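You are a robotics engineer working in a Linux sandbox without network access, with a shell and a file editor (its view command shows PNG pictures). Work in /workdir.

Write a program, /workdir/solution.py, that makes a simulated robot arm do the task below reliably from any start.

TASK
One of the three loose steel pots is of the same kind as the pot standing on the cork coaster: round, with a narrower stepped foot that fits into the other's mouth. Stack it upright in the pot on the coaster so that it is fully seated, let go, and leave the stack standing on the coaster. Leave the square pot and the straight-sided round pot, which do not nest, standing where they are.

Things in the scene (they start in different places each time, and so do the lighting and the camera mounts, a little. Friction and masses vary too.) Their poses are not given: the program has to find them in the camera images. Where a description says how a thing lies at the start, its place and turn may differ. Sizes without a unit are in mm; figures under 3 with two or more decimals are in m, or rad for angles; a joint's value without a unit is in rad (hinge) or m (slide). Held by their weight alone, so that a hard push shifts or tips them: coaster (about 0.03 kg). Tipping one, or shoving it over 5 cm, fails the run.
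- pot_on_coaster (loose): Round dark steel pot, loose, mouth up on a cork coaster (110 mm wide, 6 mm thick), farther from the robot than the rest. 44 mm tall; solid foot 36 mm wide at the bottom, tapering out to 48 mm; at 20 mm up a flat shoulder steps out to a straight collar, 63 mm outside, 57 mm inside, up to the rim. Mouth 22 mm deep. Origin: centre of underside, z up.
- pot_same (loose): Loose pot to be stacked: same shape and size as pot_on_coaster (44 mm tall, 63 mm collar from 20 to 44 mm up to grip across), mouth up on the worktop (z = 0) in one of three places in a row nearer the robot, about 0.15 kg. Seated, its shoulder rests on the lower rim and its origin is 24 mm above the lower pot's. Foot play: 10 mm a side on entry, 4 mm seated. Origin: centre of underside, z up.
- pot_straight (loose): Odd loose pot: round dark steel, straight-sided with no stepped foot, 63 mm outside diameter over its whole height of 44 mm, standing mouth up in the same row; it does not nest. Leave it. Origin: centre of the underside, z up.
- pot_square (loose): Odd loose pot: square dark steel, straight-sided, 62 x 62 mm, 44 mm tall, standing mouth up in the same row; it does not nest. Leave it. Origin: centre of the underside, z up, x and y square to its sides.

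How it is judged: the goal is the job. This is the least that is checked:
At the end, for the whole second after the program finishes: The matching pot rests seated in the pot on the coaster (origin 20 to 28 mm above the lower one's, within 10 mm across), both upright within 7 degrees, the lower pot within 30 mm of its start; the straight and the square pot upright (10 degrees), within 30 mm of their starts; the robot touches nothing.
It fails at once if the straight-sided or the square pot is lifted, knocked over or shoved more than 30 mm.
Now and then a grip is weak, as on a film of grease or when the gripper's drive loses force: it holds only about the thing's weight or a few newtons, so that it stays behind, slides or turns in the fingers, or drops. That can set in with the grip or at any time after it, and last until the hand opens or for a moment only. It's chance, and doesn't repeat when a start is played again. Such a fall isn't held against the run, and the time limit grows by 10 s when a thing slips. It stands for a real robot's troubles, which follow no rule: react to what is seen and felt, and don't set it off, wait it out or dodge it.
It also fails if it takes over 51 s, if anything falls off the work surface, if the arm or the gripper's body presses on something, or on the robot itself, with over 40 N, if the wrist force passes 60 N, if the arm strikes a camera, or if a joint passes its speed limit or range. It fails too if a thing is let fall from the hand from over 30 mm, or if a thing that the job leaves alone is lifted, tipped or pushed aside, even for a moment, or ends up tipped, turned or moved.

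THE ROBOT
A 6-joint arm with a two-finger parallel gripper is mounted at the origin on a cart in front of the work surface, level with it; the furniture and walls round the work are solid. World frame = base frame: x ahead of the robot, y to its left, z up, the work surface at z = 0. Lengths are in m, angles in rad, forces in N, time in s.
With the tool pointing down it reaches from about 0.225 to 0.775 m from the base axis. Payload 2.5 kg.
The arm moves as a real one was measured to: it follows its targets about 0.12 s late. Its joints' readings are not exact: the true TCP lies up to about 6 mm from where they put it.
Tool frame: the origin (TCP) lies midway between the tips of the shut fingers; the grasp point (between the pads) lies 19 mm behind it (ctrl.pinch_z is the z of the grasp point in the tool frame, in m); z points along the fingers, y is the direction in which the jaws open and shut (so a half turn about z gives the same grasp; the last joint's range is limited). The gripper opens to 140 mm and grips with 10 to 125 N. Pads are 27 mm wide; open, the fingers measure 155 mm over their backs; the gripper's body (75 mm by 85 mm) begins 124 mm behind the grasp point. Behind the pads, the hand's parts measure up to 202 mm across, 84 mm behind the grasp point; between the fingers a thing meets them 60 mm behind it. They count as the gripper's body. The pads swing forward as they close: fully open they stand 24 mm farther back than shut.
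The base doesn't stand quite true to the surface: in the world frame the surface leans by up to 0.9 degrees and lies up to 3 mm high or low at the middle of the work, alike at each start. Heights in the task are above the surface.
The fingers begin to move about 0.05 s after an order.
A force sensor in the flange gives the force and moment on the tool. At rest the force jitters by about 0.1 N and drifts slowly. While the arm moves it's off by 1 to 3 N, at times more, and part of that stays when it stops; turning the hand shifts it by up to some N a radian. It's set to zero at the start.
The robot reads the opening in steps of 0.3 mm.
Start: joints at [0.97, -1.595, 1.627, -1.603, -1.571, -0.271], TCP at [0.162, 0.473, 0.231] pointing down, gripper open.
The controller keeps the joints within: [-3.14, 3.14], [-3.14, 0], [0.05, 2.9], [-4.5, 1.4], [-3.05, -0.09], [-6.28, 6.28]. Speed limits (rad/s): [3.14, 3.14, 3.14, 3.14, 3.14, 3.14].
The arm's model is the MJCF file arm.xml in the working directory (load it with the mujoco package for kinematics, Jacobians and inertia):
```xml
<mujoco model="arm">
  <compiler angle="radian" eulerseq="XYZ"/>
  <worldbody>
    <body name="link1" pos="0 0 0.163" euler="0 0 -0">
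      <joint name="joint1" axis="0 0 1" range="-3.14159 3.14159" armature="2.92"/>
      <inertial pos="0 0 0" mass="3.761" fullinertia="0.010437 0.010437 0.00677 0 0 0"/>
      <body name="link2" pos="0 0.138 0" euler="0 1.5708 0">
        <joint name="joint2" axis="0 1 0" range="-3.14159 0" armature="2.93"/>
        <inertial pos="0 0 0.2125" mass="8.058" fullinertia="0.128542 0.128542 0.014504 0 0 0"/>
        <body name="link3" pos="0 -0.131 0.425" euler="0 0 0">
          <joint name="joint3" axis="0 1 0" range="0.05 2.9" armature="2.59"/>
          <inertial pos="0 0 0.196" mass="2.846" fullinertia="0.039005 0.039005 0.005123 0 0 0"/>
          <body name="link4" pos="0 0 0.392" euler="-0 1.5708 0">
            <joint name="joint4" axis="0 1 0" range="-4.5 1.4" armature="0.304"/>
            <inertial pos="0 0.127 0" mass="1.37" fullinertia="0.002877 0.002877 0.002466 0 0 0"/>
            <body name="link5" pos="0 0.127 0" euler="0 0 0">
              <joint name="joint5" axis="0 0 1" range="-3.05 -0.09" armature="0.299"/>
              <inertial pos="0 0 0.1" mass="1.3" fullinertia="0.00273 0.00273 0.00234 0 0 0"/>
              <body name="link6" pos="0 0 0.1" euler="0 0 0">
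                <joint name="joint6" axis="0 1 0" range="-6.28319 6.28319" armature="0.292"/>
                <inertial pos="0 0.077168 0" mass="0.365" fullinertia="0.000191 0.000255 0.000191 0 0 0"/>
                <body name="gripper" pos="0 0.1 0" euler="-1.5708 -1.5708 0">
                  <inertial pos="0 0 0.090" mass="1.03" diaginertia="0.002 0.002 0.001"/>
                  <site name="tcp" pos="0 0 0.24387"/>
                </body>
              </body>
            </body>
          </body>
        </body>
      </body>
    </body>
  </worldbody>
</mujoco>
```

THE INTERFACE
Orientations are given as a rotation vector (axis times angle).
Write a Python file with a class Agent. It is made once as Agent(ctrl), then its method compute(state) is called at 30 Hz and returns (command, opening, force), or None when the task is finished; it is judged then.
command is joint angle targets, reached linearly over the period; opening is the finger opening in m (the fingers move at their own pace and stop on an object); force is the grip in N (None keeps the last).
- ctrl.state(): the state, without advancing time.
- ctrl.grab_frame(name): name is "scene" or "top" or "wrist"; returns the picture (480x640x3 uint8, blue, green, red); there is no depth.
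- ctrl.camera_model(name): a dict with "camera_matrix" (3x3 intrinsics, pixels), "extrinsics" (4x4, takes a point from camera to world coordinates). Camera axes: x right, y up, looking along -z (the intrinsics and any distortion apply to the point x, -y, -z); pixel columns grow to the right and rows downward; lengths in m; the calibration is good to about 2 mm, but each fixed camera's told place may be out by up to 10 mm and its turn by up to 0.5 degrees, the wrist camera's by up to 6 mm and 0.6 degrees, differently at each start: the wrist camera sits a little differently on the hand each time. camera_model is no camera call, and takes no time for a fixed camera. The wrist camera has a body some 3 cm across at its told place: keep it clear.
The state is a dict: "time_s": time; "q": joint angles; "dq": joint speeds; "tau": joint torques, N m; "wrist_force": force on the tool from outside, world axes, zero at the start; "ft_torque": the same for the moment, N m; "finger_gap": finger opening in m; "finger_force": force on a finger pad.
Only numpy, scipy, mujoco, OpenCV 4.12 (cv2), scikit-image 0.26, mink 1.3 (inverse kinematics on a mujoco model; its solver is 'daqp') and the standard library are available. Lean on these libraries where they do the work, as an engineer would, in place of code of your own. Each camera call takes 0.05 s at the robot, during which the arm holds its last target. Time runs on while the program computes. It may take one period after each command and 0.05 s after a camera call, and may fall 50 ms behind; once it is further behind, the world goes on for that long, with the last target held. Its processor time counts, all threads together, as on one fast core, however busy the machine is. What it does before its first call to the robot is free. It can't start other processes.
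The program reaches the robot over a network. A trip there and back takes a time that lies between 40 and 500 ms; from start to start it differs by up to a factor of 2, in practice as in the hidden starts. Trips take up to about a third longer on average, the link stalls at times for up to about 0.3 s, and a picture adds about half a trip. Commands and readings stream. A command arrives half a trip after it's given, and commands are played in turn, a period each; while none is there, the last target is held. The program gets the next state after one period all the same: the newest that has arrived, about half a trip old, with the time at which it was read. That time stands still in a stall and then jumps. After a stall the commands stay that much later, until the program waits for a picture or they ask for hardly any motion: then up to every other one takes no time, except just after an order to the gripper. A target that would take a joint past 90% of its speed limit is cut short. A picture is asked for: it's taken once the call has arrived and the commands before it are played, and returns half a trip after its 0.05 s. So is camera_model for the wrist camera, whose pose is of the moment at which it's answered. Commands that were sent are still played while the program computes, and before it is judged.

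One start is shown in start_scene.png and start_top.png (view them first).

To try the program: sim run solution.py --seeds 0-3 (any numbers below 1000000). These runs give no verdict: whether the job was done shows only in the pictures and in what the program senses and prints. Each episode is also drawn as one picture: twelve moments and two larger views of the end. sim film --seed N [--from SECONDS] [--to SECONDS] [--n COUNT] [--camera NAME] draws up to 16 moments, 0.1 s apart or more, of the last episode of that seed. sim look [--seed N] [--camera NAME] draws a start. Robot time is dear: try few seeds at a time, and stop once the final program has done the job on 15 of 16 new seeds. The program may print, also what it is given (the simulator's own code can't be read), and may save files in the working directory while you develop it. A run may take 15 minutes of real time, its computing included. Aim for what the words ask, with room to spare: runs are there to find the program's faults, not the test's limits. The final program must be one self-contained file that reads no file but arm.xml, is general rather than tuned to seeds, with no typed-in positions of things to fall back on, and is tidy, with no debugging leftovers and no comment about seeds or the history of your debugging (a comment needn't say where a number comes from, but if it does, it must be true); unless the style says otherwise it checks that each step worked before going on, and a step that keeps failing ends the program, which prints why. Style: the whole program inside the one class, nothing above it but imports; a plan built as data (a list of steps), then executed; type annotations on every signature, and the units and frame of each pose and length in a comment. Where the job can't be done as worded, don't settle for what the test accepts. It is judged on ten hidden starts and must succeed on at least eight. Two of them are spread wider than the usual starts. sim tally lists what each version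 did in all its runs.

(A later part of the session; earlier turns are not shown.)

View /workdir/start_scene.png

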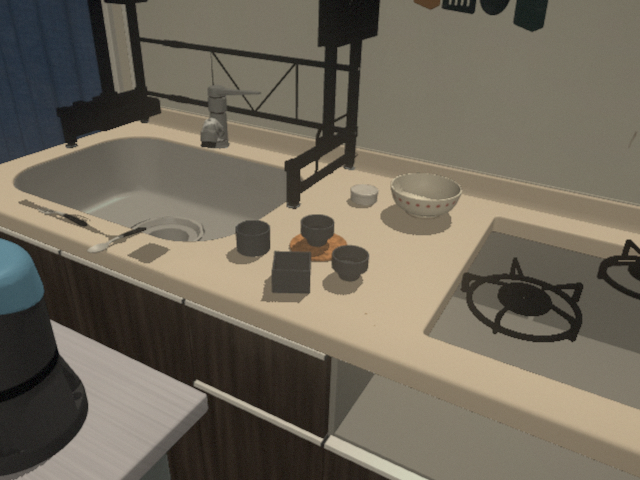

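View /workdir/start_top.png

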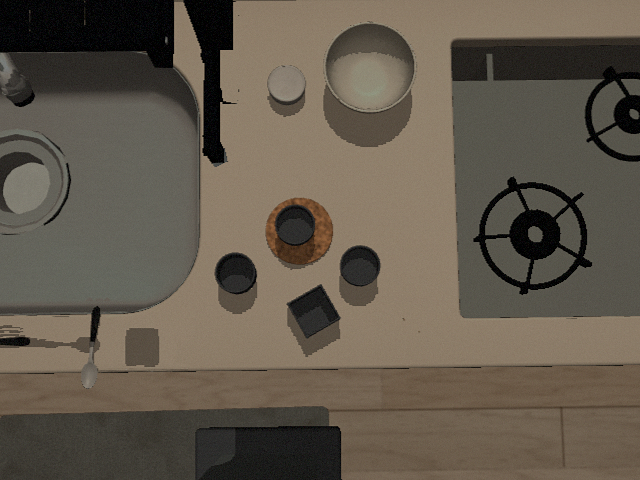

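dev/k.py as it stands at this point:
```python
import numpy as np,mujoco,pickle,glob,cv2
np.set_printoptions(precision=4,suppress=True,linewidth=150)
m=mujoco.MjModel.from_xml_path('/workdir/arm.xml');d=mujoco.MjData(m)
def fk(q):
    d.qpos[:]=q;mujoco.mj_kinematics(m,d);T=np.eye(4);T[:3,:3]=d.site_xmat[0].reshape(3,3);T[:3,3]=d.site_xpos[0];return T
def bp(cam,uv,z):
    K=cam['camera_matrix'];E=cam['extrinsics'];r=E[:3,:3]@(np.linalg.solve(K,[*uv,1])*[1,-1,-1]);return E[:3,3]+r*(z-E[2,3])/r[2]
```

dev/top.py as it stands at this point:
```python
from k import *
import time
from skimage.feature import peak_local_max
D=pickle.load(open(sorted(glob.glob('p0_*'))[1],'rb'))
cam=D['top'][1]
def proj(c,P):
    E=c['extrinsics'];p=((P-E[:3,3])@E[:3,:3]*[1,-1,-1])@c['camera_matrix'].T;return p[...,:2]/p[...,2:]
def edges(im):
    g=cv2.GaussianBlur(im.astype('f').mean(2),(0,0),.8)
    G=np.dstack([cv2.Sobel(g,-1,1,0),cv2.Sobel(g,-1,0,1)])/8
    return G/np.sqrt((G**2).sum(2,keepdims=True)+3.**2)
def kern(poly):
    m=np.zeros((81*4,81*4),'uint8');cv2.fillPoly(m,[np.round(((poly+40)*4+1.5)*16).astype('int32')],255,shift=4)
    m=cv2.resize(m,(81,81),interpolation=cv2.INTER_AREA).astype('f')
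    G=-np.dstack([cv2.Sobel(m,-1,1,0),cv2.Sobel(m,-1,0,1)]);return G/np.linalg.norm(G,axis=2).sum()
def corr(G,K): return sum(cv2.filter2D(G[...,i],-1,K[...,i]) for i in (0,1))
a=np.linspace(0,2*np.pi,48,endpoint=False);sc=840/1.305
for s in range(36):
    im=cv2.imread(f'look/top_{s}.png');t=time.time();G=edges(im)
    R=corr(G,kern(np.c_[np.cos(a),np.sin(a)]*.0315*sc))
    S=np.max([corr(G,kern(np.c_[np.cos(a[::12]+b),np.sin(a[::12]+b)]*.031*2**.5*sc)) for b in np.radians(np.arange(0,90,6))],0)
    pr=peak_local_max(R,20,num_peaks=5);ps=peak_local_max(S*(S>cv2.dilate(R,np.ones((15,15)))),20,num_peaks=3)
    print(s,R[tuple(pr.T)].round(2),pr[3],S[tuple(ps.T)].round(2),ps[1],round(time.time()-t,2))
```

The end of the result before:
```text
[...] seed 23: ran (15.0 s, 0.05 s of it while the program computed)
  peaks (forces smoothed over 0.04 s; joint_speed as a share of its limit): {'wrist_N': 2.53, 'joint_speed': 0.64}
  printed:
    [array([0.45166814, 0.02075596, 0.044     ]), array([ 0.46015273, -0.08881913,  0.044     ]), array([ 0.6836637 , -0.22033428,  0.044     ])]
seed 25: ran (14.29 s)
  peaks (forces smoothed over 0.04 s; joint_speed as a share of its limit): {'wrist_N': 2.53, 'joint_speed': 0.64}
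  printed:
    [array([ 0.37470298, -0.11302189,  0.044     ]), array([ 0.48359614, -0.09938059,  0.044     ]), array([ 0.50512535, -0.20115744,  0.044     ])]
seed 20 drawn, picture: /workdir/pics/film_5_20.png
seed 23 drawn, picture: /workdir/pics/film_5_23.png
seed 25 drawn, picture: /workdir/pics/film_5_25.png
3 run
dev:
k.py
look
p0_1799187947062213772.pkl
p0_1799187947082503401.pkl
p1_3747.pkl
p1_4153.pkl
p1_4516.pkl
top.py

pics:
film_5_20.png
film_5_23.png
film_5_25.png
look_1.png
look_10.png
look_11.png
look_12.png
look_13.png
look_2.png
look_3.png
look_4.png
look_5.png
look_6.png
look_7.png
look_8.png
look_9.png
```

```bash
cd /workdir/dev; python -c "
from k import *
o=[]
for f in sorted(glob.glob('p1_*')):
  D=pickle.load(open(f,'rb'))
  for im,c,st,p in D['w']:
    T=fk(st['q']);print(T[:3,3]-p[:3],(np.linalg.inv(T)@c['extrinsics'])[:3,3],st['wrist_force'],st['finger_gap'],st['time_s'])
    o.append(im)
cv2.imwrite('../a.png',np.vstack([np.hstack(o[i:i+3]) for i in (0,3,6)]))
cv2.imwrite('../b.png',np.vstack([np.hstack(o[i:i+3]) for i in (9,12,15)]))
"
```

View /workdir/a.png

View /workdir/b.png

View /workdir/pics/film_5_23.png

```text
[ 0. -0.  0.] [ 0.0774  0.013  -0.223 ] [0.4181 0.8456 0.3505] 0.13992 3.5333
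[-0. -0. -0.] [ 0.0774  0.013  -0.223 ] [0.0723 0.5557 0.9826] 0.13992 4.7167
[-0. -0. -0.] [ 0.0774  0.013  -0.223 ] [0.0455 0.7488 0.0422] 0.13992 5.9083
[-0. -0. -0.] [ 0.0774  0.013  -0.223 ] [0.0072 0.4106 0.5614] 0.099905 8.5083
[-0. -0. -0.] [ 0.0774  0.013  -0.223 ] [-0.0362  0.374   0.2199] 0.13992 9.6833
[-0.  0. -0.] [ 0.0774  0.013  -0.223 ] [-0.0922  0.8173  0.3065] 0.13992 12.9667
[-0. -0. -0.] [ 0.0774  0.013  -0.223 ] [ 2.925  -6.4913  0.452 ] 0.13992 3.6
[ 0. -0.  0.] [ 0.0774  0.013  -0.223 ] [ 2.8555 -6.5542  0.5855] 0.13992 4.7667
[ 0. -0.  0.] [ 0.0774  0.013  -0.223 ] [ 2.3728 -6.3573  0.1399] 0.13992 5.9417
[ 0.  0. -0.] [ 0.0774  0.013  -0.223 ] [-2.7994 -4.0055 -0.0105] 0.099905 8.5083
[ 0. -0. -0.] [ 0.0774  0.013  -0.223 ] [-2.9256 -4.0714  0.3262] 0.13992 9.7833
[ 0. -0.  0.] [ 0.0774  0.013  -0.223 ] [ 3.794  -4.4218 -0.0088] 0.13992 13.05
[0. 0. 0.] [ 0.0774  0.013  -0.223 ] [-6.9108 -2.6774 -0.0915] 0.13992 3.6583
[-0. -0. -0.] [ 0.0774  0.013  -0.223 ] [-6.8777 -2.6365  0.2537] 0.13992 4.8833
[ 0. -0.  0.] [ 0.0774  0.013  -0.223 ] [-7.1292 -2.078   0.0878] 0.13992 6.1
[0. 0. 0.] [ 0.0774  0.013  -0.223 ] [-4.0242  3.3466 -0.0036] 0.099905 8.7333
[ 0. -0.  0.] [ 0.0774  0.013  -0.223 ] [-4.4047  2.9694  0.0606] 0.13992 10.3583
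[ 0. -0.  0.] [ 0.0774  0.013  -0.223 ] [-4.6838 -4.2603 -0.1622] 0.13992 13.6667
```

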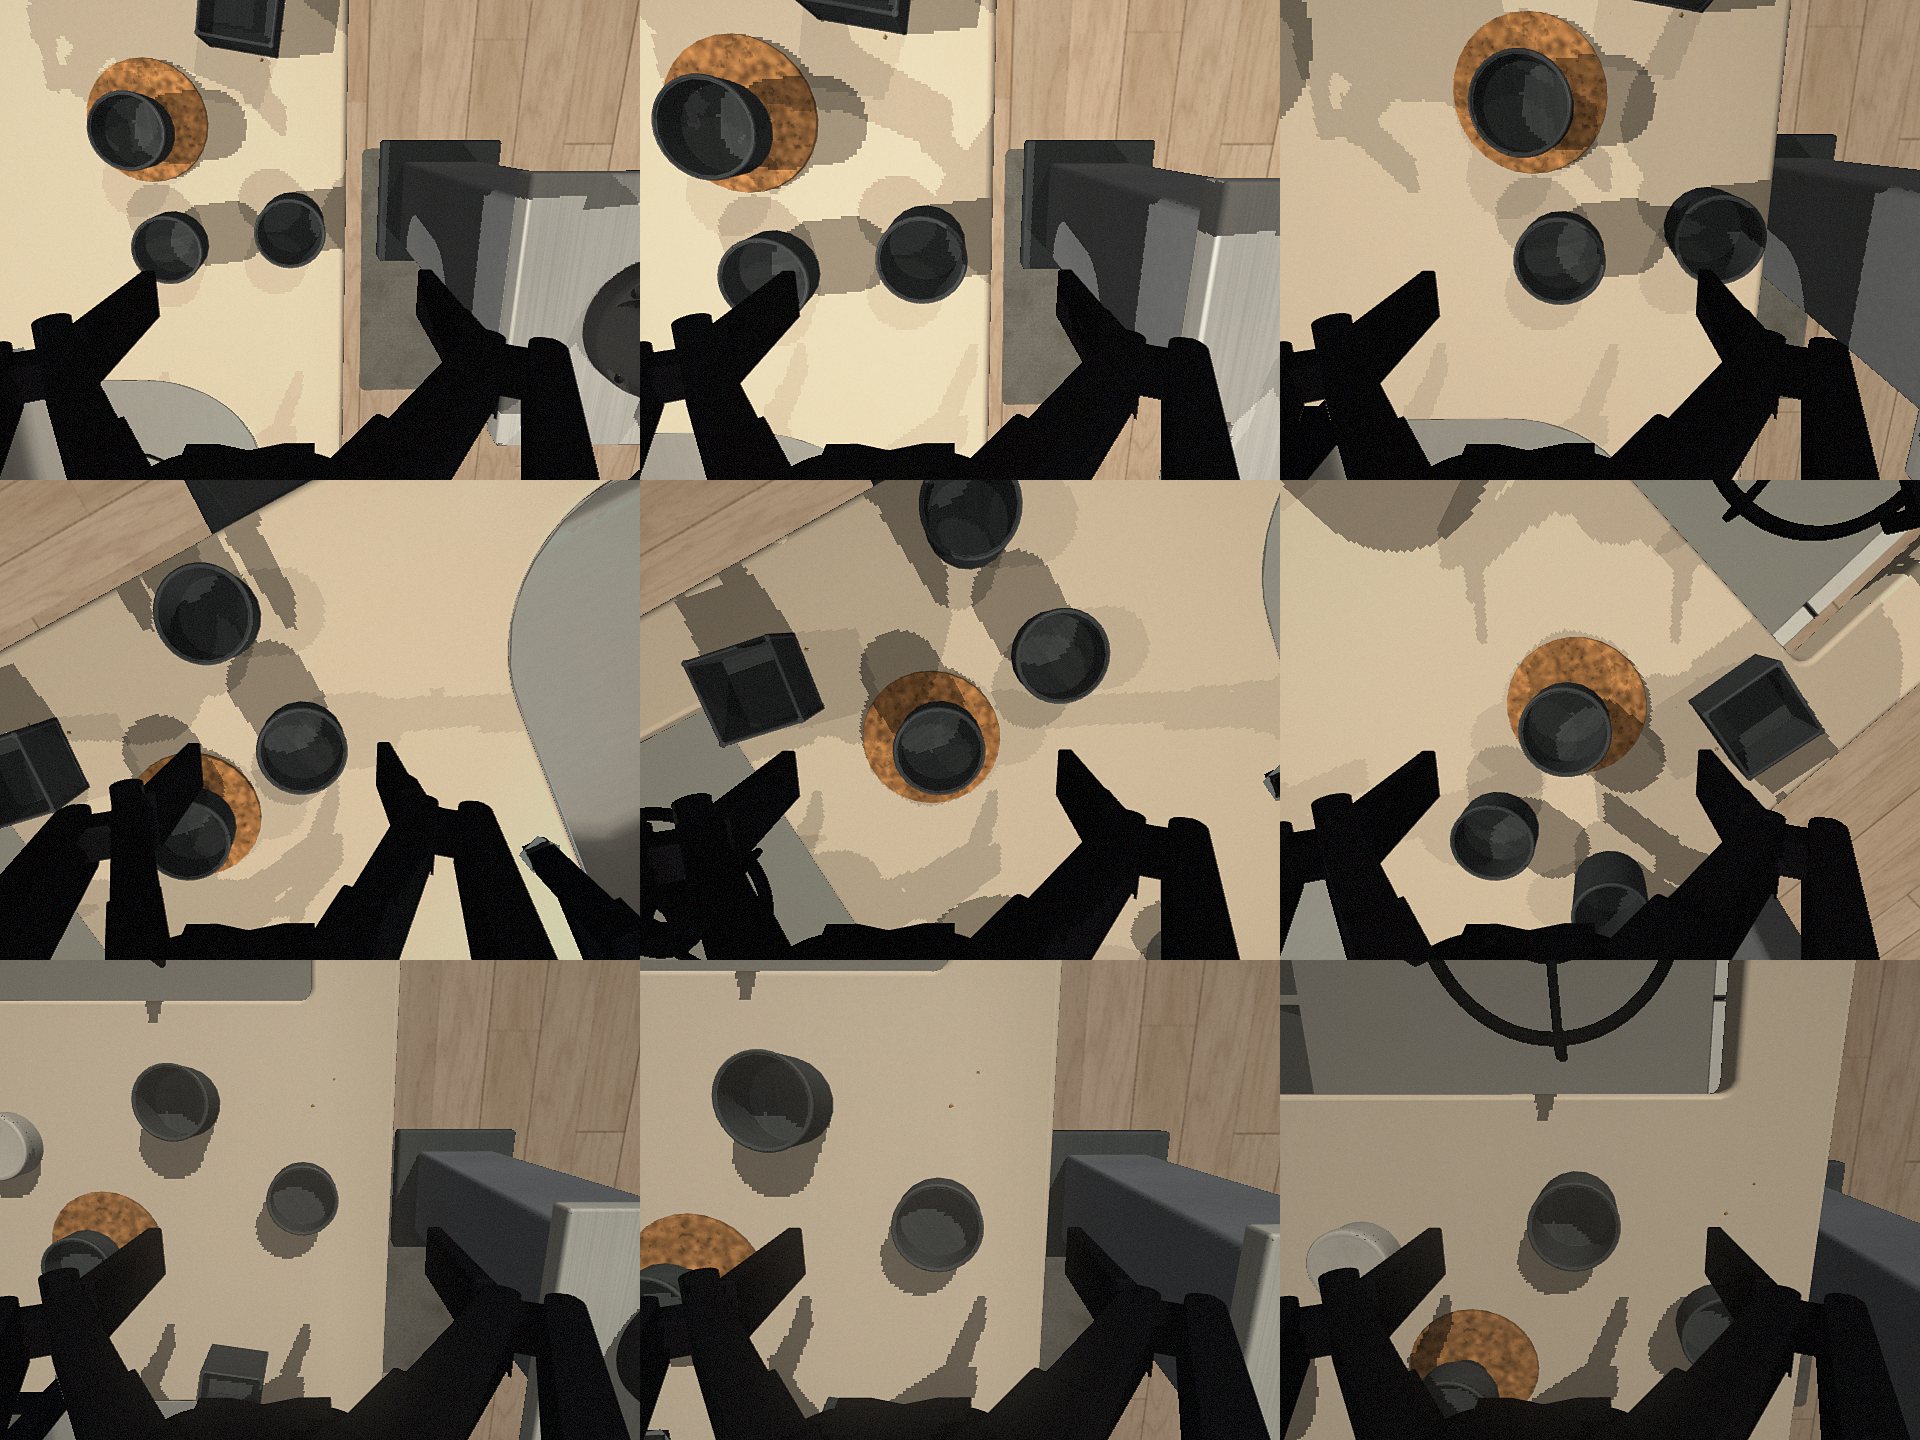

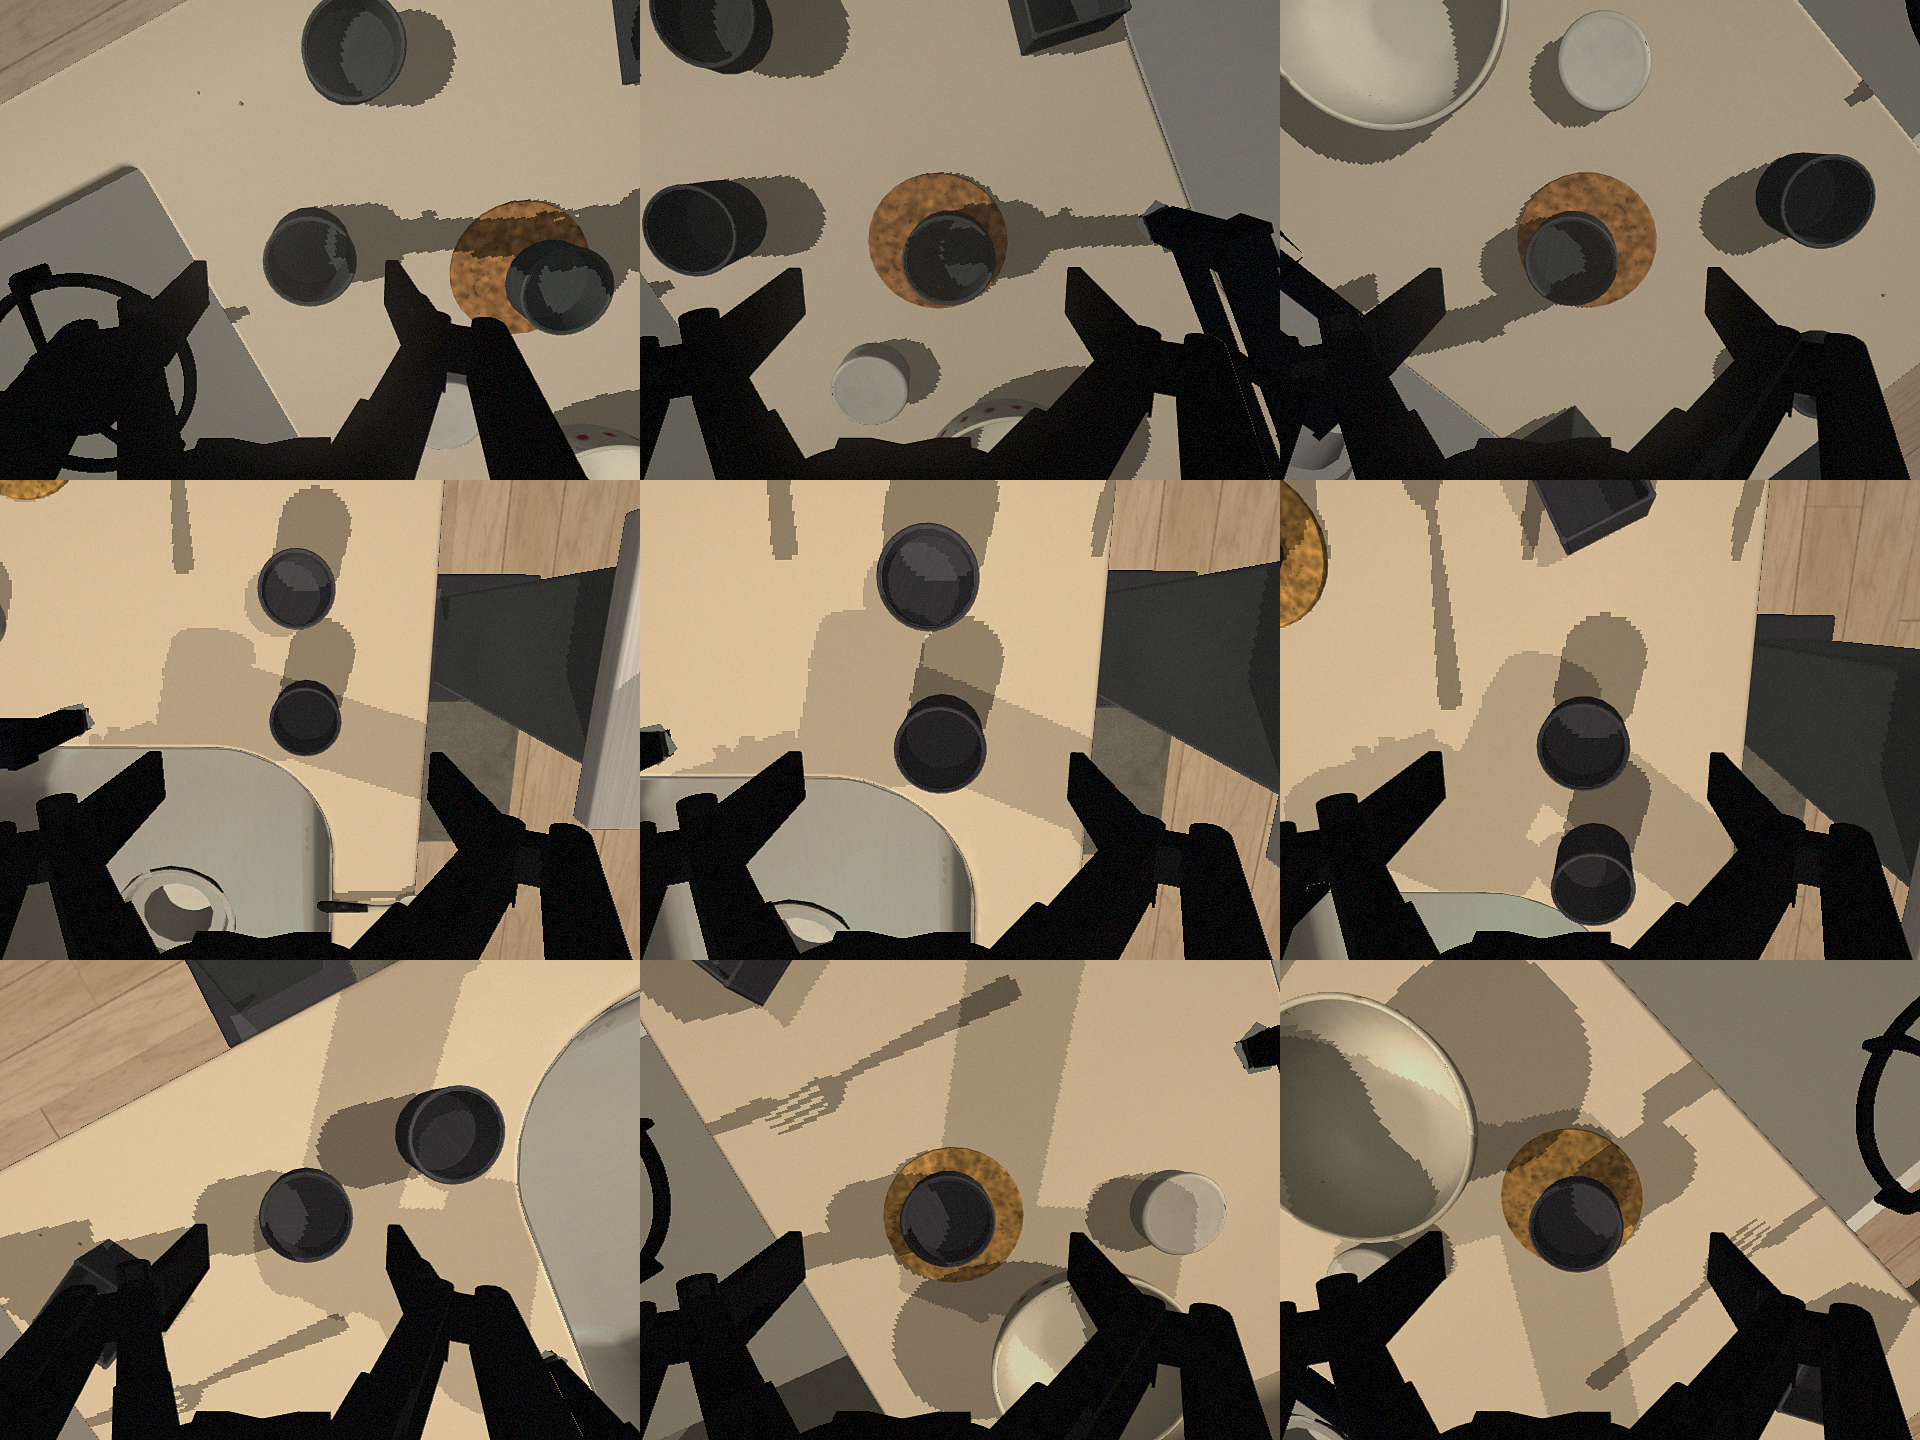

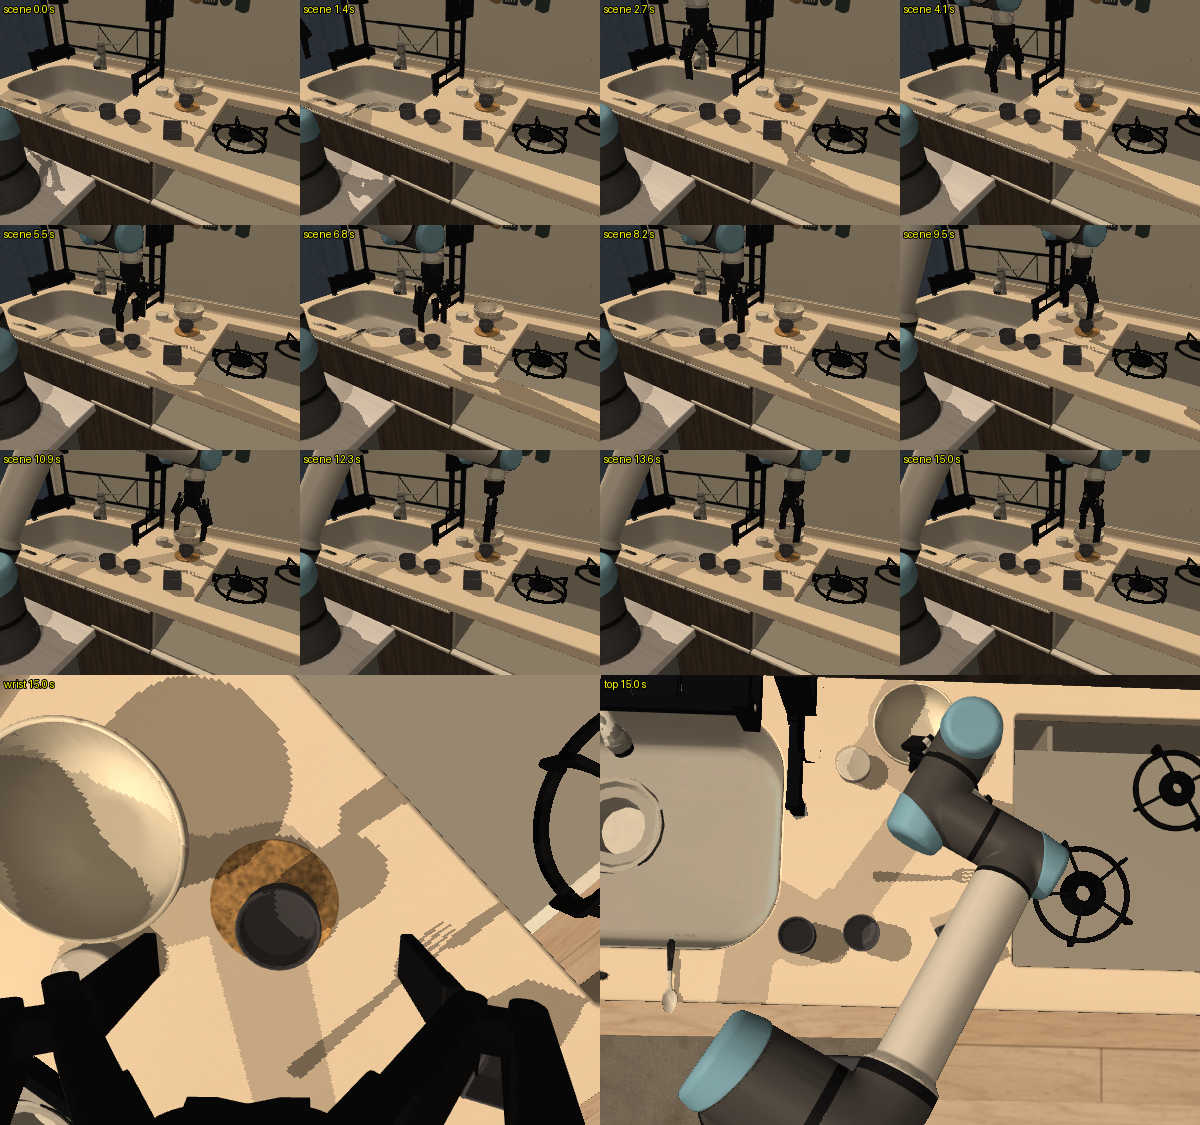

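```bash
cd /workdir; cat > solution.py <<'E'
from types import SimpleNamespace
from typing import Any, Callable, Generator, Optional

import cv2
import mink
import mujoco
import numpy as np
from scipy.ndimage import map_coordinates
from scipy.optimize import least_squares
from scipy.spatial.transform import Rotation
from skimage.feature import peak_local_max


class Agent:
    """Stacks the pot with the stepped foot in its twin on the coaster.

    Lengths are in m, angles in rad, forces in N, times in s and image points in px (column,
    row). Frames: world (the arm's base), tool (origin at the TCP, z along the fingers, y across
    the jaws) and pot (origin at the centre of the underside, z toward the mouth).
      hand pose: [x, y, z, yaw, pitch], world frame: the TCP, the heading of the tool's x axis
                 and the turn about the jaw axis away from pointing down.
      pot pose:  [x, y, z, rx, ry]: the origin, and the tilt as a rotation vector, world frame.
      view:      a picture with its intrinsics K and its 4x4 camera-to-world pose.
    """

    Command = tuple[np.ndarray, float, float]
    Routine = Generator[Command, None, Any]

    class StepFailed(Exception):
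        """A step's check found that it had not worked."""

    # Pots (m, pot frame). A shape is a list of convex parts, each spanned by (radius, z) rings.
    RADIUS = 0.0315
    HEIGHT = 0.044
    SHOULDER = 0.020
    SEATED = 0.024  # origin of the upper pot above that of the lower one
    SQUARE_RADIUS = 0.031 * 2 ** 0.5  # centre to corner
    COLLAR = [(RADIUS, SHOULDER), (RADIUS, HEIGHT)]
    STEPPED = [COLLAR, [(0.018, 0.0), (0.024, SHOULDER)]]
    STRAIGHT = [[(RADIUS, 0.0), (RADIUS, HEIGHT)]]
    COASTER_RADIUS = 0.055
    COASTER_HEIGHT = 0.006

    # Hand (m, tool frame).
    OPEN = 0.140
    AJAR = 0.084  # opening with which the fingers pass the collar
    TIP_BACK_OPEN = 0.024  # fingertips behind the TCP when fully open
    TIP_BACK_GRIP = 0.0035  # the same when shut on the collar
    PAD_HALF_WIDTH = 0.0135
    GRIP_Z = 0.0255  # m, pot frame: fingertips on the collar, clear of the lower pot's rim
    GRIP_FORCE = 25.0  # N
    SEAT_FORCE = 4.0  # N, upward, that counts as the pot resting on something
    BUMP_FORCE = 10.0  # N, upward, that counts as a collision on the way down

    HOVER = 0.042  # m, world z: TCP above a rim for the wrist camera's measurements
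    TRAVEL_Z = 0.13  # m, world z: TCP of the empty hand between places
    CLEARANCE = 0.014  # m, world z: carried pot's foot above the lower pot's rim
    PERIOD = 1 / 30  # s
    MAX_FAILURES = 3  # of any one step

    def __init__(self, ctrl: Any) -> None:
        cv2.setNumThreads(1)
        self.ctrl = ctrl
#PERCEPTION
E
cat > dev/perc.txt <<'E'

    # ------------------------------------------------------------------ geometry

    @staticmethod
    def _transform(rotation: Rotation, place: np.ndarray) -> np.ndarray:
        """4x4 matrix of a rotation and a translation (m)."""
        matrix = np.eye(4)
        matrix[:3, :3], matrix[:3, 3] = rotation.as_matrix(), place
        return matrix

    def _tool_frame(self, hand: np.ndarray) -> np.ndarray:
        """4x4 tool-to-world matrix of a hand pose."""
        return self._transform(Rotation.from_euler("ZYX", [hand[3], hand[4], np.pi]), hand[:3])

    @staticmethod
    def _place(pot: np.ndarray, points: np.ndarray) -> np.ndarray:
        """Takes points (m) from the frame of a pot with this pose to the world frame."""
        return Rotation.from_rotvec([pot[3], pot[4], 0.0]).apply(points) + pot[:3]

    @staticmethod
    def _rings(part: list, count: int = 96, turn: float = 0.0) -> np.ndarray:
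        """Points (m, pot frame) round each (radius, z) ring of a part."""
        angle = turn + np.arange(count) * 2 * np.pi / count
        return np.vstack([np.c_[r * np.cos(angle), r * np.sin(angle), np.full(count, z)]
                          for r, z in part])

    @staticmethod
    def _project(K: np.ndarray, camera: np.ndarray, points: np.ndarray) -> np.ndarray:
        """Pixels of points (m) that are given in the same frame as the 4x4 camera pose."""
        rays = ((points - camera[:3, 3]) @ camera[:3, :3] * [1, -1, -1]) @ K.T
        return rays[..., :2] / rays[..., 2:]

    def _pixels(self, view: SimpleNamespace, pot: np.ndarray, points: np.ndarray) -> np.ndarray:
        """Pixels of points (m, pot frame) of a pot with this pose."""
        return self._project(view.K, view.pose, self._place(pot, points))

    @staticmethod
    def _unproject(view: SimpleNamespace, pixel: np.ndarray, z: float) -> np.ndarray:
        """The point (m, world frame) at height z that is seen at a pixel."""
        ray = view.pose[:3, :3] @ (np.linalg.solve(view.K, [*pixel, 1.0]) * [1, -1, -1])
        return view.pose[:3, 3] + ray * (z - view.pose[2, 3]) / ray[2]

    # ------------------------------------------------------------------ image tools

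    @staticmethod
    def _view(image: np.ndarray, K: np.ndarray, pose: np.ndarray) -> SimpleNamespace:
        """A view, with a tone in which steel is darker than even shaded cork or worktop."""
        image = image.astype(np.float32)
        grey = cv2.GaussianBlur(image.mean(axis=2), (0, 0), 0.8)
        warmth = cv2.GaussianBlur(image[..., 2] - image[..., 0], (0, 0), 0.8)
        return SimpleNamespace(K=K, pose=pose, grey=grey, warmth=warmth, tone=grey + 0.7 * warmth)

    @staticmethod
    def _fill(polygons: list, size: tuple) -> np.ndarray:
        """Mask (0 to 255) of the convex hulls of some sets of pixels."""
        mask = np.zeros(size, np.uint8)
        for polygon in polygons:
            hull = cv2.convexHull(np.round(polygon * 16).astype(np.int32))
            cv2.fillConvexPoly(mask, hull, 255, shift=4)
        return mask

    @staticmethod
    def _gradient(image: np.ndarray) -> np.ndarray:
        """Slope of an image along its columns and rows, in grey levels per px."""
        return np.dstack([cv2.Sobel(image, -1, 1, 0), cv2.Sobel(image, -1, 0, 1)]) / 8

    def _directions(self, image: np.ndarray) -> np.ndarray:
        """Gradients scaled to about unit length at edges, and shorter in noise."""
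        slope = self._gradient(image)
        return slope / np.sqrt((slope ** 2).sum(axis=2, keepdims=True) + 4.0 ** 2)

    def _match(self, directions: np.ndarray, polygons: list) -> np.ndarray:
        """Per pixel, how well (up to 1) a dark shape (px, relative to that pixel) fits the edges."""
        half = int(np.abs(np.vstack(polygons)).max()) + 3
        size = 2 * half + 1
        fine = self._fill([(p + half) * 4 + 1.5 for p in polygons], (4 * size, 4 * size))
        shape = cv2.resize(fine, (size, size), interpolation=cv2.INTER_AREA)
        kernel = -self._gradient(shape.astype(np.float32))
        kernel /= np.linalg.norm(kernel, axis=2).sum()
        return sum(cv2.filter2D(directions[..., i], -1, kernel[..., i],
                                borderType=cv2.BORDER_CONSTANT) for i in range(2))

    @staticmethod
    def _sample(image: np.ndarray, pixels: np.ndarray) -> np.ndarray:
        """Image values at pixels that need not be whole."""
        return map_coordinates(image, [pixels[..., 1], pixels[..., 0]], order=1, mode="nearest")

    def _edge_points(self, image: np.ndarray, pixels: np.ndarray, normals: np.ndarray,
                     reach: float) -> tuple[np.ndarray, np.ndarray]:
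        """Steepest rise within reach (px) along each normal, and whether it is a real edge."""
        steps = np.arange(-reach - 0.75, reach + 0.8, 0.125)
        profile = self._sample(image, pixels[:, None] + steps[:, None] * normals[:, None])
        rise = profile[:, 12:] - profile[:, :-12]
        best = rise.argmax(axis=1)
        found = (rise.max(axis=1) > 3.0) & (best > 0) & (best < rise.shape[1] - 1)
        return pixels + steps[best + 6, None] * normals, found

    # ------------------------------------------------------------------ fixed cameras

    def _find_pots(self, top: SimpleNamespace) -> SimpleNamespace:
        """Upright pot poses from the top camera, good to some 20 mm across.

        Gives the round pots, best match first, the square pot with its turn (rad, about world
        z) and the centre of the coaster (m, world frame).
        """
        scale = top.K[0, 0] / (top.pose[2, 3] - self.HEIGHT)  # px per m at the rims
        cork = top.warmth / (top.grey + 30.0)
        rim, band, beyond = (self._rings([(r * scale, 0.0)], 48)[:, :2] for r in (
            self.RADIUS, 0.85 * self.COASTER_RADIUS, 1.15 * self.COASTER_RADIUS))
        disc = rim * self.COASTER_RADIUS / self.RADIUS * top.K[0, 0] / top.pose[2, 3] / scale
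        fit = self._match(self._directions(cv2.GaussianBlur(-100 * cork, (0, 0), 1.0)), [disc])
        spot = max(peak_local_max(fit, 15, num_peaks=6)[:, ::-1], key=lambda p: (
            np.median(self._sample(cork, p + band)) - np.median(self._sample(cork, p + beyond))))

        def dark_peaks(score: np.ndarray) -> list:
            """Pixels near the coaster where the shape fits and is dark all over, best first."""
            inside = np.vstack([k * rim for k in (0.1, 0.45, 0.8)])
            return [p for p in peak_local_max(score, 15, 0.4, num_peaks=40)[:, ::-1]
                    if np.linalg.norm(p - spot) < 0.45 * scale
                    and np.percentile(self._sample(top.tone, p + inside), 90)
                    < 0.8 * np.median(self._sample(top.tone, p + 1.5 * rim))]

        def pose_at(pixel: np.ndarray) -> np.ndarray:
            """Pose of the pot on the worktop whose outline is centred on a pixel."""
            return np.r_[self._unproject(top, pixel, 0.7 * self.HEIGHT)[:2], 0.0, 0.0, 0.0]

        directions = self._directions(top.tone)
        turns = np.radians(np.arange(0, 90, 7.5))
        roundness = self._match(directions, [rim])
        by_turn = np.array([self._match(directions, [self._rings(
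            [(self.SQUARE_RADIUS * scale, 0.0)], 4, turn)[:, :2]]) for turn in turns])
        squareness = by_turn.max(axis=0)
        near = np.ones((15, 15), np.uint8)
        squares = dark_peaks(squareness * (squareness > cv2.dilate(roundness, near)))
        if not squares:
            raise self.StepFailed("the top camera shows no square pot")
        at = squares[0]
        turn = turns[by_turn[:, at[1], at[0]].argmax()]
        corner = pose_at(at + [np.cos(turn), np.sin(turn)]) - pose_at(at)
        rounds = [pose_at(p) for p in dark_peaks(roundness)
                  if np.linalg.norm(p - at) > self.RADIUS * scale]
        return SimpleNamespace(rounds=rounds, square=pose_at(at),
                               square_turn=np.arctan2(corner[1], corner[0]),
                               coaster=self._unproject(top, spot, self.COASTER_HEIGHT))

    def _undercuts(self, scene: SimpleNamespace, pots: list) -> list:
        """For each round pot, the evidence from the side: +1 stepped, -1 straight, 0 hidden.

        Beside a stepped foot the worktop shows where a straight pot would have its dark wall.
        """
        size = scene.tone.shape
        box = self._rings([(self.SQUARE_RADIUS, 0.0), (self.SQUARE_RADIUS, self.HEIGHT)], 4,
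                          self.square_turn)
        stepped, straight = ([self._rings(part) for part in shape]
                             for shape in (self.STEPPED, self.STRAIGHT))
        directions = self._directions(scene.tone)

        def fits(pot: np.ndarray, parts: list) -> np.ndarray:
            """Match of the parts for each shift of up to 24 px from where they should be."""
            centre = self._pixels(scene, pot, np.array([0, 0, self.SHOULDER]))
            score = self._match(directions, [self._pixels(scene, pot, p) - centre for p in parts])
            return cv2.getRectSubPix(score, (49, 49), tuple(centre))

        things = [(pot, straight) for pot in pots] + [(self.square, [box]), (self.base, stepped)]
        scores = [fits(pot, parts) for pot, parts in things]
        for i, pot in enumerate(pots):
            scores[i] = np.maximum(scores[i], fits(pot, stepped))
        # The cameras' errors shift all the pots in the picture nearly alike.
        common = sum(cv2.dilate(score, np.ones((7, 7), np.uint8)) for score in scores)
        shifts = [np.array(cv2.minMaxLoc(common + score)[3]) - 24 for score in scores]

        def mask(i: int, parts: list, grow: int) -> np.ndarray:
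            """Pixels that these parts would cover in the place of thing i, grown by some px."""
            area = self._fill([self._pixels(scene, things[i][0], p) + shifts[i] for p in parts], size)
            cross = cv2.getStructuringElement(cv2.MORPH_CROSS, (3, 3))
            return (cv2.dilate if grow > 0 else cv2.erode)(area, cross, iterations=abs(grow)) > 0

        ranges = [np.linalg.norm(pot[:2] - scene.pose[:2, 3]) for pot, _ in things]
        evidence = []
        for i in range(len(pots)):
            gap = mask(i, straight, -2) & ~mask(i, stepped, 1)
            for j, (_, parts) in enumerate(things):
                if ranges[j] < ranges[i]:
                    gap &= ~mask(j, parts, 2)
            light = scene.tone[gap] > np.median(scene.tone[mask(i, stepped, -2)]) + 14.0
            evidence.append(float((2 * light.sum() - light.size) / (light.size + 10)))
        return evidence

    # ------------------------------------------------------------------ wrist camera

    def _calibrate(self, views: list) -> np.ndarray:
        """Wrist camera's 4x4 pose in the tool frame, from the fully open fingertips it sees."""
        image = np.max([view.grey for view in views], axis=0)  # only the hand is always dark
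        K, half = views[0].K, self.PAD_HALF_WIDTH
        points, normals = [], []
        for side in (-1, 1):
            # Outline of a pad (m, tool frame, from the middle of its tip): start, end, samples.
            tip = np.array([0.0, side * self.OPEN / 2, -self.TIP_BACK_OPEN])
            inside = self._project(K, self.told_mount, tip + [0.0, side * 0.004, -0.005])
            for start, end, count in (([half, side * 0.001, 0], [half, side * 0.006, 0], 8),
                                      ([half, 0, 0], [-half, 0, 0], 20),
                                      ([-half, 0, 0], [-half, 0, -0.04], 12)):
                line = tip + np.linspace(start, end, count + 4)[2:-2]
                pixels = self._project(K, self.told_mount, line)
                normal = (pixels[-1] - pixels[0])[::-1] * [1, -1]
                normal *= np.sign(normal @ (pixels[0] - inside)) / np.linalg.norm(normal)
                points.append(line)
                normals.append(np.tile(normal, (count, 1)))
        points, normals = np.vstack(points), np.vstack(normals)

        def mount(error: np.ndarray) -> np.ndarray:
            """The told mount, moved in units of 3 mm and turned in units of 5 mrad."""
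            return self.told_mount @ self._transform(Rotation.from_rotvec(0.005 * error[3:]),
                                                     0.003 * error[:3])

        pixels = self._project(K, self.told_mount, points)
        shifts = np.mgrid[-22:23, -22:23].reshape(2, -1).T
        for finger in np.split(np.arange(len(points)), 2):
            at, out = pixels[finger] + shifts[:, None], 1.5 * normals[finger]
            rise = np.minimum(self._sample(image, at + out) - self._sample(image, at - out), 80)
            pixels[finger] += shifts[rise.mean(axis=1).argmax()]
        error = np.zeros(6)
        for reach in (3.0, 2.0):
            edges, found = self._edge_points(image, pixels, normals, reach)

            def misses(error: np.ndarray) -> np.ndarray:
                """Distances (px) of the pads' outlines from the edges found."""
                return ((self._project(K, mount(error), points) - edges) * normals).sum(1)[found]

            error = least_squares(lambda e: np.r_[misses(e), 0.7 * e], error, loss="soft_l1").x
            pixels = self._project(K, mount(error), points)
        if (np.abs(misses(error)) < 1.0).sum() < 0.7 * len(points):
            raise self.StepFailed("the wrist camera does not show both fingertips")
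        self.dbg = error, misses(error).std(), found.mean()
        return mount(error)

    def _outline(self, view: SimpleNamespace, pot: np.ndarray, shape: list,
                 rim_only: bool) -> tuple[np.ndarray, np.ndarray]:
        """Points (m, pot frame) on a pot's edges in a view, and their dark-to-light normals."""
        hulls = [cv2.convexHull(self._pixels(view, pot, self._rings(part)).astype(np.float32))
                 for part in shape]
        points, normals = [], []
        for ring in [self.COLLAR[1]] if rim_only else sum(shape, []):
            circle = self._rings([ring])
            pixels = self._pixels(view, pot, circle)
            normal = (np.roll(pixels, 1, 0) - np.roll(pixels, -1, 0))[:, ::-1] * [1, -1]
            normal *= np.sign(normal[0] @ (pixels[0] - pixels.mean(axis=0)))
            normal /= np.linalg.norm(normal, axis=1, keepdims=True) + 1e-9
            depth = np.array([max(cv2.pointPolygonTest(hull, tuple(p), True) for hull in hulls)
                              for p in pixels])
            # Where the outer wall shows below it, the rim is the lighter side of the edge.
            crest = (depth > 4.0) & (ring[1] == self.HEIGHT)
            normal[crest] *= -1
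            points.append(circle[(depth < 0.05) | crest])
            normals.append(normal[(depth < 0.05) | crest])
        return np.vstack(points), np.vstack(normals)

    def _fit(self, views: list, pot: np.ndarray, shape: list, tilt: bool = False,
             rim_only: bool = False) -> tuple[np.ndarray, float]:
        """Refines a pot pose on the edges in the views; also gives the share of them that agree."""
        free = 5 if tilt else 3
        for reach in (5.0, 3.0, 2.0, 1.5):
            terms, total = [], 0
            for view in views:
                points, normals = self._outline(view, pot, shape, rim_only)
                edges, found = self._edge_points(view.tone, self._pixels(view, pot, points),
                                                 normals, reach)
                terms.append((view, points[found], edges[found], normals[found]))
                total += len(points)

            def misses(values: np.ndarray) -> np.ndarray:
                """Distances (px) of the pot's outlines from the edges found."""
                pose = np.r_[values, pot[free:]]
                return np.concatenate([((self._pixels(v, pose, p) - e) * n).sum(axis=1)
                                       for v, p, e, n in terms if len(p)])

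            if sum(len(term[1]) for term in terms) < 0.2 * total:
                return pot, 0.0
            result = least_squares(misses, pot[:free], loss="cauchy", f_scale=reach / 4,
                                   x_scale=[1e-3, 1e-3, 1e-3, 0.03, 0.03][:free], max_nfev=12)
            pot = np.r_[result.x, pot[free:]]
        return pot, float((np.abs(result.fun) < 0.8).sum() / total)

    def _search(self, view: SimpleNamespace, pot: np.ndarray, shape: list,
                reach: float) -> np.ndarray:
        """Slides a pot pose sideways, by up to reach (m), to where its outline fits a view best."""
        middle = self._place(pot, np.array([0.0, 0.0, self.GRIP_Z]))
        centre = self._project(view.K, view.pose, middle)
        score = self._match(self._directions(view.tone), [
            self._pixels(view, pot, self._rings(part)) - centre for part in shape])
        window = self._project(view.K, view.pose, middle + self._rings([(reach, 0.0)], 24))
        best = cv2.minMaxLoc(score, self._fill([window], score.shape))[3]
        return pot + np.r_[self._unproject(view, np.array(best), middle[2]) - middle, 0.0, 0.0]
E
python - <<'E'
s=open('/workdir/solution.py').read().replace('#PERCEPTION\n',open('/workdir/dev/perc.txt').read());open('/workdir/solution.py','w').write(s)
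E
cat > dev/t1.py <<'E'
from k import *
import sys,time;sys.path.insert(0,'..')
from solution import Agent
A=Agent.__new__(Agent)
for f in sorted(glob.glob('p1_*')):
  D=pickle.load(open(f,'rb'));W=D['w']
  A.told_mount=np.linalg.inv(fk(W[0][2]['q']))@W[0][1]['extrinsics']
  V=[A._view(im,c['camera_matrix'],None) for im,c,st,p in W]
  for idx in ([0,1,2],[4,5],[0,2,4,5]):
    t=time.time();M=A._calibrate([V[i] for i in idx]);print(A.dbg,time.time()-t)
  for v,w in zip(V,W): v.pose=fk(w[2]['q'])@M
  for v,i in zip(V,(0,0,1,1,2,2)):
    for sh in (A.STEPPED,A.STRAIGHT):
      t=time.time();p=A._search(v,np.r_[D['P'][i][:2],.006*(i==2),0,0],sh,.03);p,s=A._fit([v],p,sh);t=time.time()-t
      p2,s2=A._fit([v],p,sh,True);p3,s3=A._fit([v],p,sh,False,True)
      print(i,len(sh),(p[:3]*1e3).round(1),round(s,2),'| tilt',np.degrees(p2[3:]).round(1),round(s2,2),'| rim',(p3[:3]*1e3).round(1),round(s3,2),round(t,2))
E
cat > dev/t2.py <<'E'
from k import *
import sys,time;sys.path.insert(0,'..')
from solution import Agent
A=Agent.__new__(Agent)
D=pickle.load(open(sorted(glob.glob('p0_*'))[1],'rb'));o=[]
Ds=[pickle.load(open(f,'rb')) for f in glob.glob('p[01]_*')]
E={n:np.mean([d[n][1]['extrinsics'] for d in Ds],0) for n in('top','scene')}
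for s in range(36):
    t=time.time()
    top,sc=[A._view(cv2.imread(f'look/{n}_{s}.png'),D[n][1]['camera_matrix'],E[n]) for n in('top','scene')]
    F=A._find_pots(top);R=sorted(F.rounds[:3],key=lambda p:np.linalg.norm(p[:2]-F.coaster[:2]))
    A.base=R[0]+[0,0,.006,0,0];A.square=F.square;A.square_turn=F.square_turn
    e=A._undercuts(sc,R[1:]);print(s,len(F.rounds),np.linalg.norm(R[0][:2]-F.coaster[:2]).round(3),np.round(e,2),round(time.time()-t,2))
    im=cv2.imread(f'look/top_{s}.png')
    for p,c in((R[0],(255,0,0)),(R[1+np.argmax(e)],(0,255,0)),(R[1+np.argmin(e)],(0,0,255))): cv2.circle(im,tuple(A._pixels(top,p,np.array([0,0,.03])).astype(int)),5,c,-1)
    cv2.polylines(im,[A._pixels(top,F.square,A._rings([(A.SQUARE_RADIUS,.044)],4,F.square_turn)).round().astype('int32')],True,(0,255,255))
    o.append(im[60:380,170:490])
cv2.imwrite('../a.png',np.vstack([np.hstack(o[i:i+6]) for i in range(6,36,6)]))
E
cd dev; python t1.py; python t2.py
```

```text
(array([ 1.2034,  0.1218,  0.1694,  2.0577, -0.5939, -0.9602]), np.float64(0.31794110342196197), np.float64(1.0)) 0.015953540802001953
(array([ 1.2267,  0.1638,  0.169 ,  1.9473, -0.5223, -0.9395]), np.float64(0.3187887370953071), np.float64(1.0)) 0.013540267944335938
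(array([ 1.2024,  0.1585,  0.1626,  1.9596, -0.5905, -0.9188]), np.float64(0.321854579463324), np.float64(1.0)) 0.01421499252319336
0 2 [ 382.7 -115.7    4.5] 0.77 | tilt [-4.8  1.7] 0.83 | rim [ 382.8 -115.2    3.3] 1.0 0.05
0 1 [ 383.2 -114.4    1. ] 0.99 | tilt [-1.1 -0.8] 1.0 | rim [ 383.2 -113.8   -0.5] 1.0 0.03
0 2 [ 383.5 -113.2   -0.3] 0.72 | tilt [-3.4  0.4] 0.77 | rim [ 383.5 -113.1   -0.5] 0.99 0.04
0 1 [ 383.5 -113.6    0.3] 0.9 | tilt [-1.  -0.7] 0.98 | rim [ 383.4 -113.1   -0.6] 0.99 0.03
1 2 [493.8 -98.8  -0.1] 0.99 | tilt [-0.9 -1. ] 0.99 | rim [493.6 -99.2   0.8] 0.91 0.04
1 1 [493.7 -98.7  -0.3] 0.74 | tilt [ 3.7 -2.9] 0.7 | rim [493.7 -98.7  -0.1] 0.99 0.03
1 2 [493.2 -98.5  -0.3] 0.98 | tilt [-1.1  0.5] 0.98 | rim [492.9 -98.2   0.7] 0.94 0.04
1 1 [492.9 -98.2   0.6] 0.67 | tilt [-4.3 -2.8] 0.79 | rim [492.9 -98.2   0.6] 0.95 0.04
2 2 [ 513.1 -201.5    7.5] 0.97 | tilt [-1.   0.7] 0.97 | rim [ 512.8 -201.2    8.2] 0.96 0.04
2 1 [ 512.9 -201.3    7.9] 0.72 | tilt [-4.2 -2.9] 0.72 | rim [ 512.9 -201.3    8. ] 0.96 0.04
2 2 [ 513.9 -201.7    8.2] 1.0 | tilt [-0.2 -0.4] 1.0 | rim [ 513.8 -201.8    8.4] 1.0 0.04
2 1 [ 513.8 -201.7    8.1] 0.76 | tilt [3.4 0.8] 0.76 | rim [ 513.8 -201.7    8.1] 1.0 0.03
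(array([-0.0723, -0.9105, -0.5588,  3.5012, -0.2101, -0.6329]), np.float64(0.3258389338813881), np.float64(1.0)) 0.013237714767456055
(array([-0.0266, -0.8254, -0.5594,  3.2682, -0.0932, -0.5983]), np.float64(0.30949987582077143), np.float64(1.0)) 0.012525320053100586
(array([-0.0259, -0.7891, -0.5762,  3.156 , -0.0893, -0.5922]), np.float64(0.31214235299395343), np.float64(1.0)) 0.013022899627685547
0 2 [ 417.3 -183.1    3. ] 1.0 | tilt [ 1.5 -0.8] 1.0 | rim [ 417.1 -183.6    4.5] 1.0 0.04
0 1 [ 417.1 -183.6    4.3] 0.71 | tilt [ 4.5 -1.3] 1.0 | rim [ 417.1 -183.7    4.6] 1.0 0.04
0 2 [ 417.4 -182.6    1.9] 0.97 | tilt [ 0.5 -0.6] 0.97 | rim [ 417.3 -182.9    2.5] 0.96 0.04
0 1 [ 417.3 -182.8    2.4] 0.67 | tilt [ 4.5 -1.6] 0.78 | rim [ 417.3 -182.9    2.4] 0.96 0.04
1 2 [ 525.8 -267.7    4.5] 0.74 | tilt [-1.2 -1. ] 0.76 | rim [ 525.8 -267.7    4.4] 0.99 0.04
1 1 [ 525.8 -267.7    4.5] 0.99 | tilt [-0.2 -0.7] 0.99 | rim [ 525.7 -267.7    4.5] 0.99 0.03
1 2 [ 525.1 -266.7    4.5] 0.78 | tilt [1.5 1.2] 0.77 | rim [ 525.2 -266.7    4.4] 0.99 0.04
1 1 [ 525.5 -267.     3.2] 0.95 | tilt [-1.  -0.4] 0.95 | rim [ 525.2 -266.7    4.3] 0.95 0.03
2 2 [ 621.5 -119.5    8.2] 0.98 | tilt [-1.1 -0.7] 0.96 | rim [ 621.2 -119.2    9. ] 0.96 0.04
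2 1 [ 621.2 -119.3    9. ] 0.68 | tilt [-3.4 -5. ] 0.91 | rim [ 621.2 -119.3    9. ] 0.96 0.04
2 2 [ 622.1 -119.8    8.7] 1.0 | tilt [0.1 0.3] 1.0 | rim [ 622.2 -120.     9.2] 0.99 0.04
2 1 [ 622.1 -119.9    9. ] 0.72 | tilt [4.8 2.6] 0.81 | rim [ 622.2 -119.9    9.1] 0.99 0.03
(array([-0.1404, -0.3657, -1.2419,  4.1248,  0.4813,  0.8214]), np.float64(0.3558714035818942), np.float64(1.0)) 0.013815879821777344
(array([-0.1787, -0.3814, -1.179 ,  4.199 ,  0.3989,  0.8241]), np.float64(0.3365166873419073), np.float64(1.0)) 0.013634443283081055
(array([-0.1874, -0.2643, -1.247 ,  3.842 ,  0.3509,  0.7797]), np.float64(0.3391990093612865), np.float64(1.0)) 0.014014005661010742
0 2 [451.7  22.3   6.8] 0.77 | tilt [-6.9  0.8] 0.83 | rim [452.   24.6   0.8] 1.0 0.04
0 1 [452.1  25.   -0.2] 0.84 | tilt [-1.9 -0.3] 0.98 | rim [452.4  26.7  -4.9] 0.91 0.04
0 2 [452.5  25.6  -0.2] 0.59 | tilt [-4.5  0.2] 0.73 | rim [453.   28.1  -5.5] 0.78 0.04
0 1 [452.7  26.   -1. ] 0.78 | tilt [-1.9 -0.2] 0.95 | rim [453.   28.   -5.2] 0.78 0.03
1 2 [459.1 -85.4  -1. ] 0.84 | tilt [-2.1  0.4] 0.95 | rim [459.3 -84.2  -3.8] 0.8 0.04
1 1 [459.3 -84.1  -4. ] 0.59 | tilt [3.  0.2] 0.67 | rim [459.3 -84.2  -3.8] 0.81 0.04
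1 2 [458.6 -84.8  -0.1] 0.96 | tilt [-2.  -2.5] 0.99 | rim [458.  -84.4   1.6] 1.0 0.04
1 1 [458.  -84.4   1.4] 0.72 | tilt [-3.6 -4.9] 0.97 | rim [458.  -84.4   1.4] 1.0 0.04
2 2 [ 683.9 -215.7    9.8] 0.97 | tilt [-1.2 -1.2] 1.0 | rim [ 683.3 -215.3   11.2] 0.99 0.04
2 1 [ 683.4 -215.4   10.9] 0.74 | tilt [-3.2 -5.4] 0.99 | rim [ 683.4 -215.3   11.1] 1.0 0.04
2 2 [ 684.6 -216.4    9.4] 0.88 | tilt [-2.2 -0.4] 0.93 | rim [ 684.9 -217.    10.6] 0.8 0.04
2 1 [ 684.6 -216.3    9.2] 0.61 | tilt [1.4 4.6] 0.69 | rim [ 684.8 -216.8   10.2] 0.81 0.04
0 7 0.013 [0.12 0.87] 0.48
1 7 0.011 [-0.54  0.93] 0.46
2 7 0.008 [ 0.91 -0.4 ] 0.47
3 6 0.004 [-0.8   0.91] 0.48
4 6 0.01 [ 0.86 -0.12] 0.48
5 5 0.01 [ 0.93 -0.77] 0.47
6 6 0.011 [ 0.9  -0.83] 0.47
7 6 0.008 [-0.21  0.88] 0.46
8 5 0.004 [ 0.09 -0.54] 0.47
9 6 0.01 [0.93 0.23] 0.47
10 6 0.007 [ 0.81 -0.56] 0.48
11 9 0.003 [ 0.94 -0.46] 0.46
12 5 0.004 [-0.6   0.95] 0.48
13 6 0.01 [-0.64  0.94] 0.47
14 6 0.012 [ 0.86 -0.16] 0.46
15 4 0.009 [ 0.94 -0.33] 0.47
16 6 0.001 [-0.14  0.84] 0.48
17 6 0.012 [-0.78  0.87] 0.48
18 6 0.017 [-0.39  0.87] 0.49
19 6 0.01 [-0.19  0.87] 0.46
20 9 0.012 [-0.53  0.94] 0.47
21 5 0.009 [-0.08  0.9 ] 0.47
22 6 0.006 [ 0.9  -0.28] 0.51
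23 8 0.007 [ 0.91 -0.5 ] 0.47
24 7 0.002 [-0.28  0.87] 0.46
25 8 0.008 [ 0.86 -0.74] 0.48
26 5 0.007 [-0.56  0.93] 0.47
27 7 0.011 [-0.03  0.94] 0.48
28 5 0.015 [-0.7   0.93] 0.48
29 6 0.01 [ 0.91 -0.65] 0.48
30 6 0.008 [-0.47  0.94] 0.48
31 6 0.009 [-0.29  0.9 ] 0.48
32 6 0.006 [ 0.89 -0.91] 0.46
33 6 0.013 [0.89 0.68] 0.48
34 5 0.01 [ 0.86 -0.54] 0.48
35 5 0.005 [ 0.91 -0.84] 0.49
```

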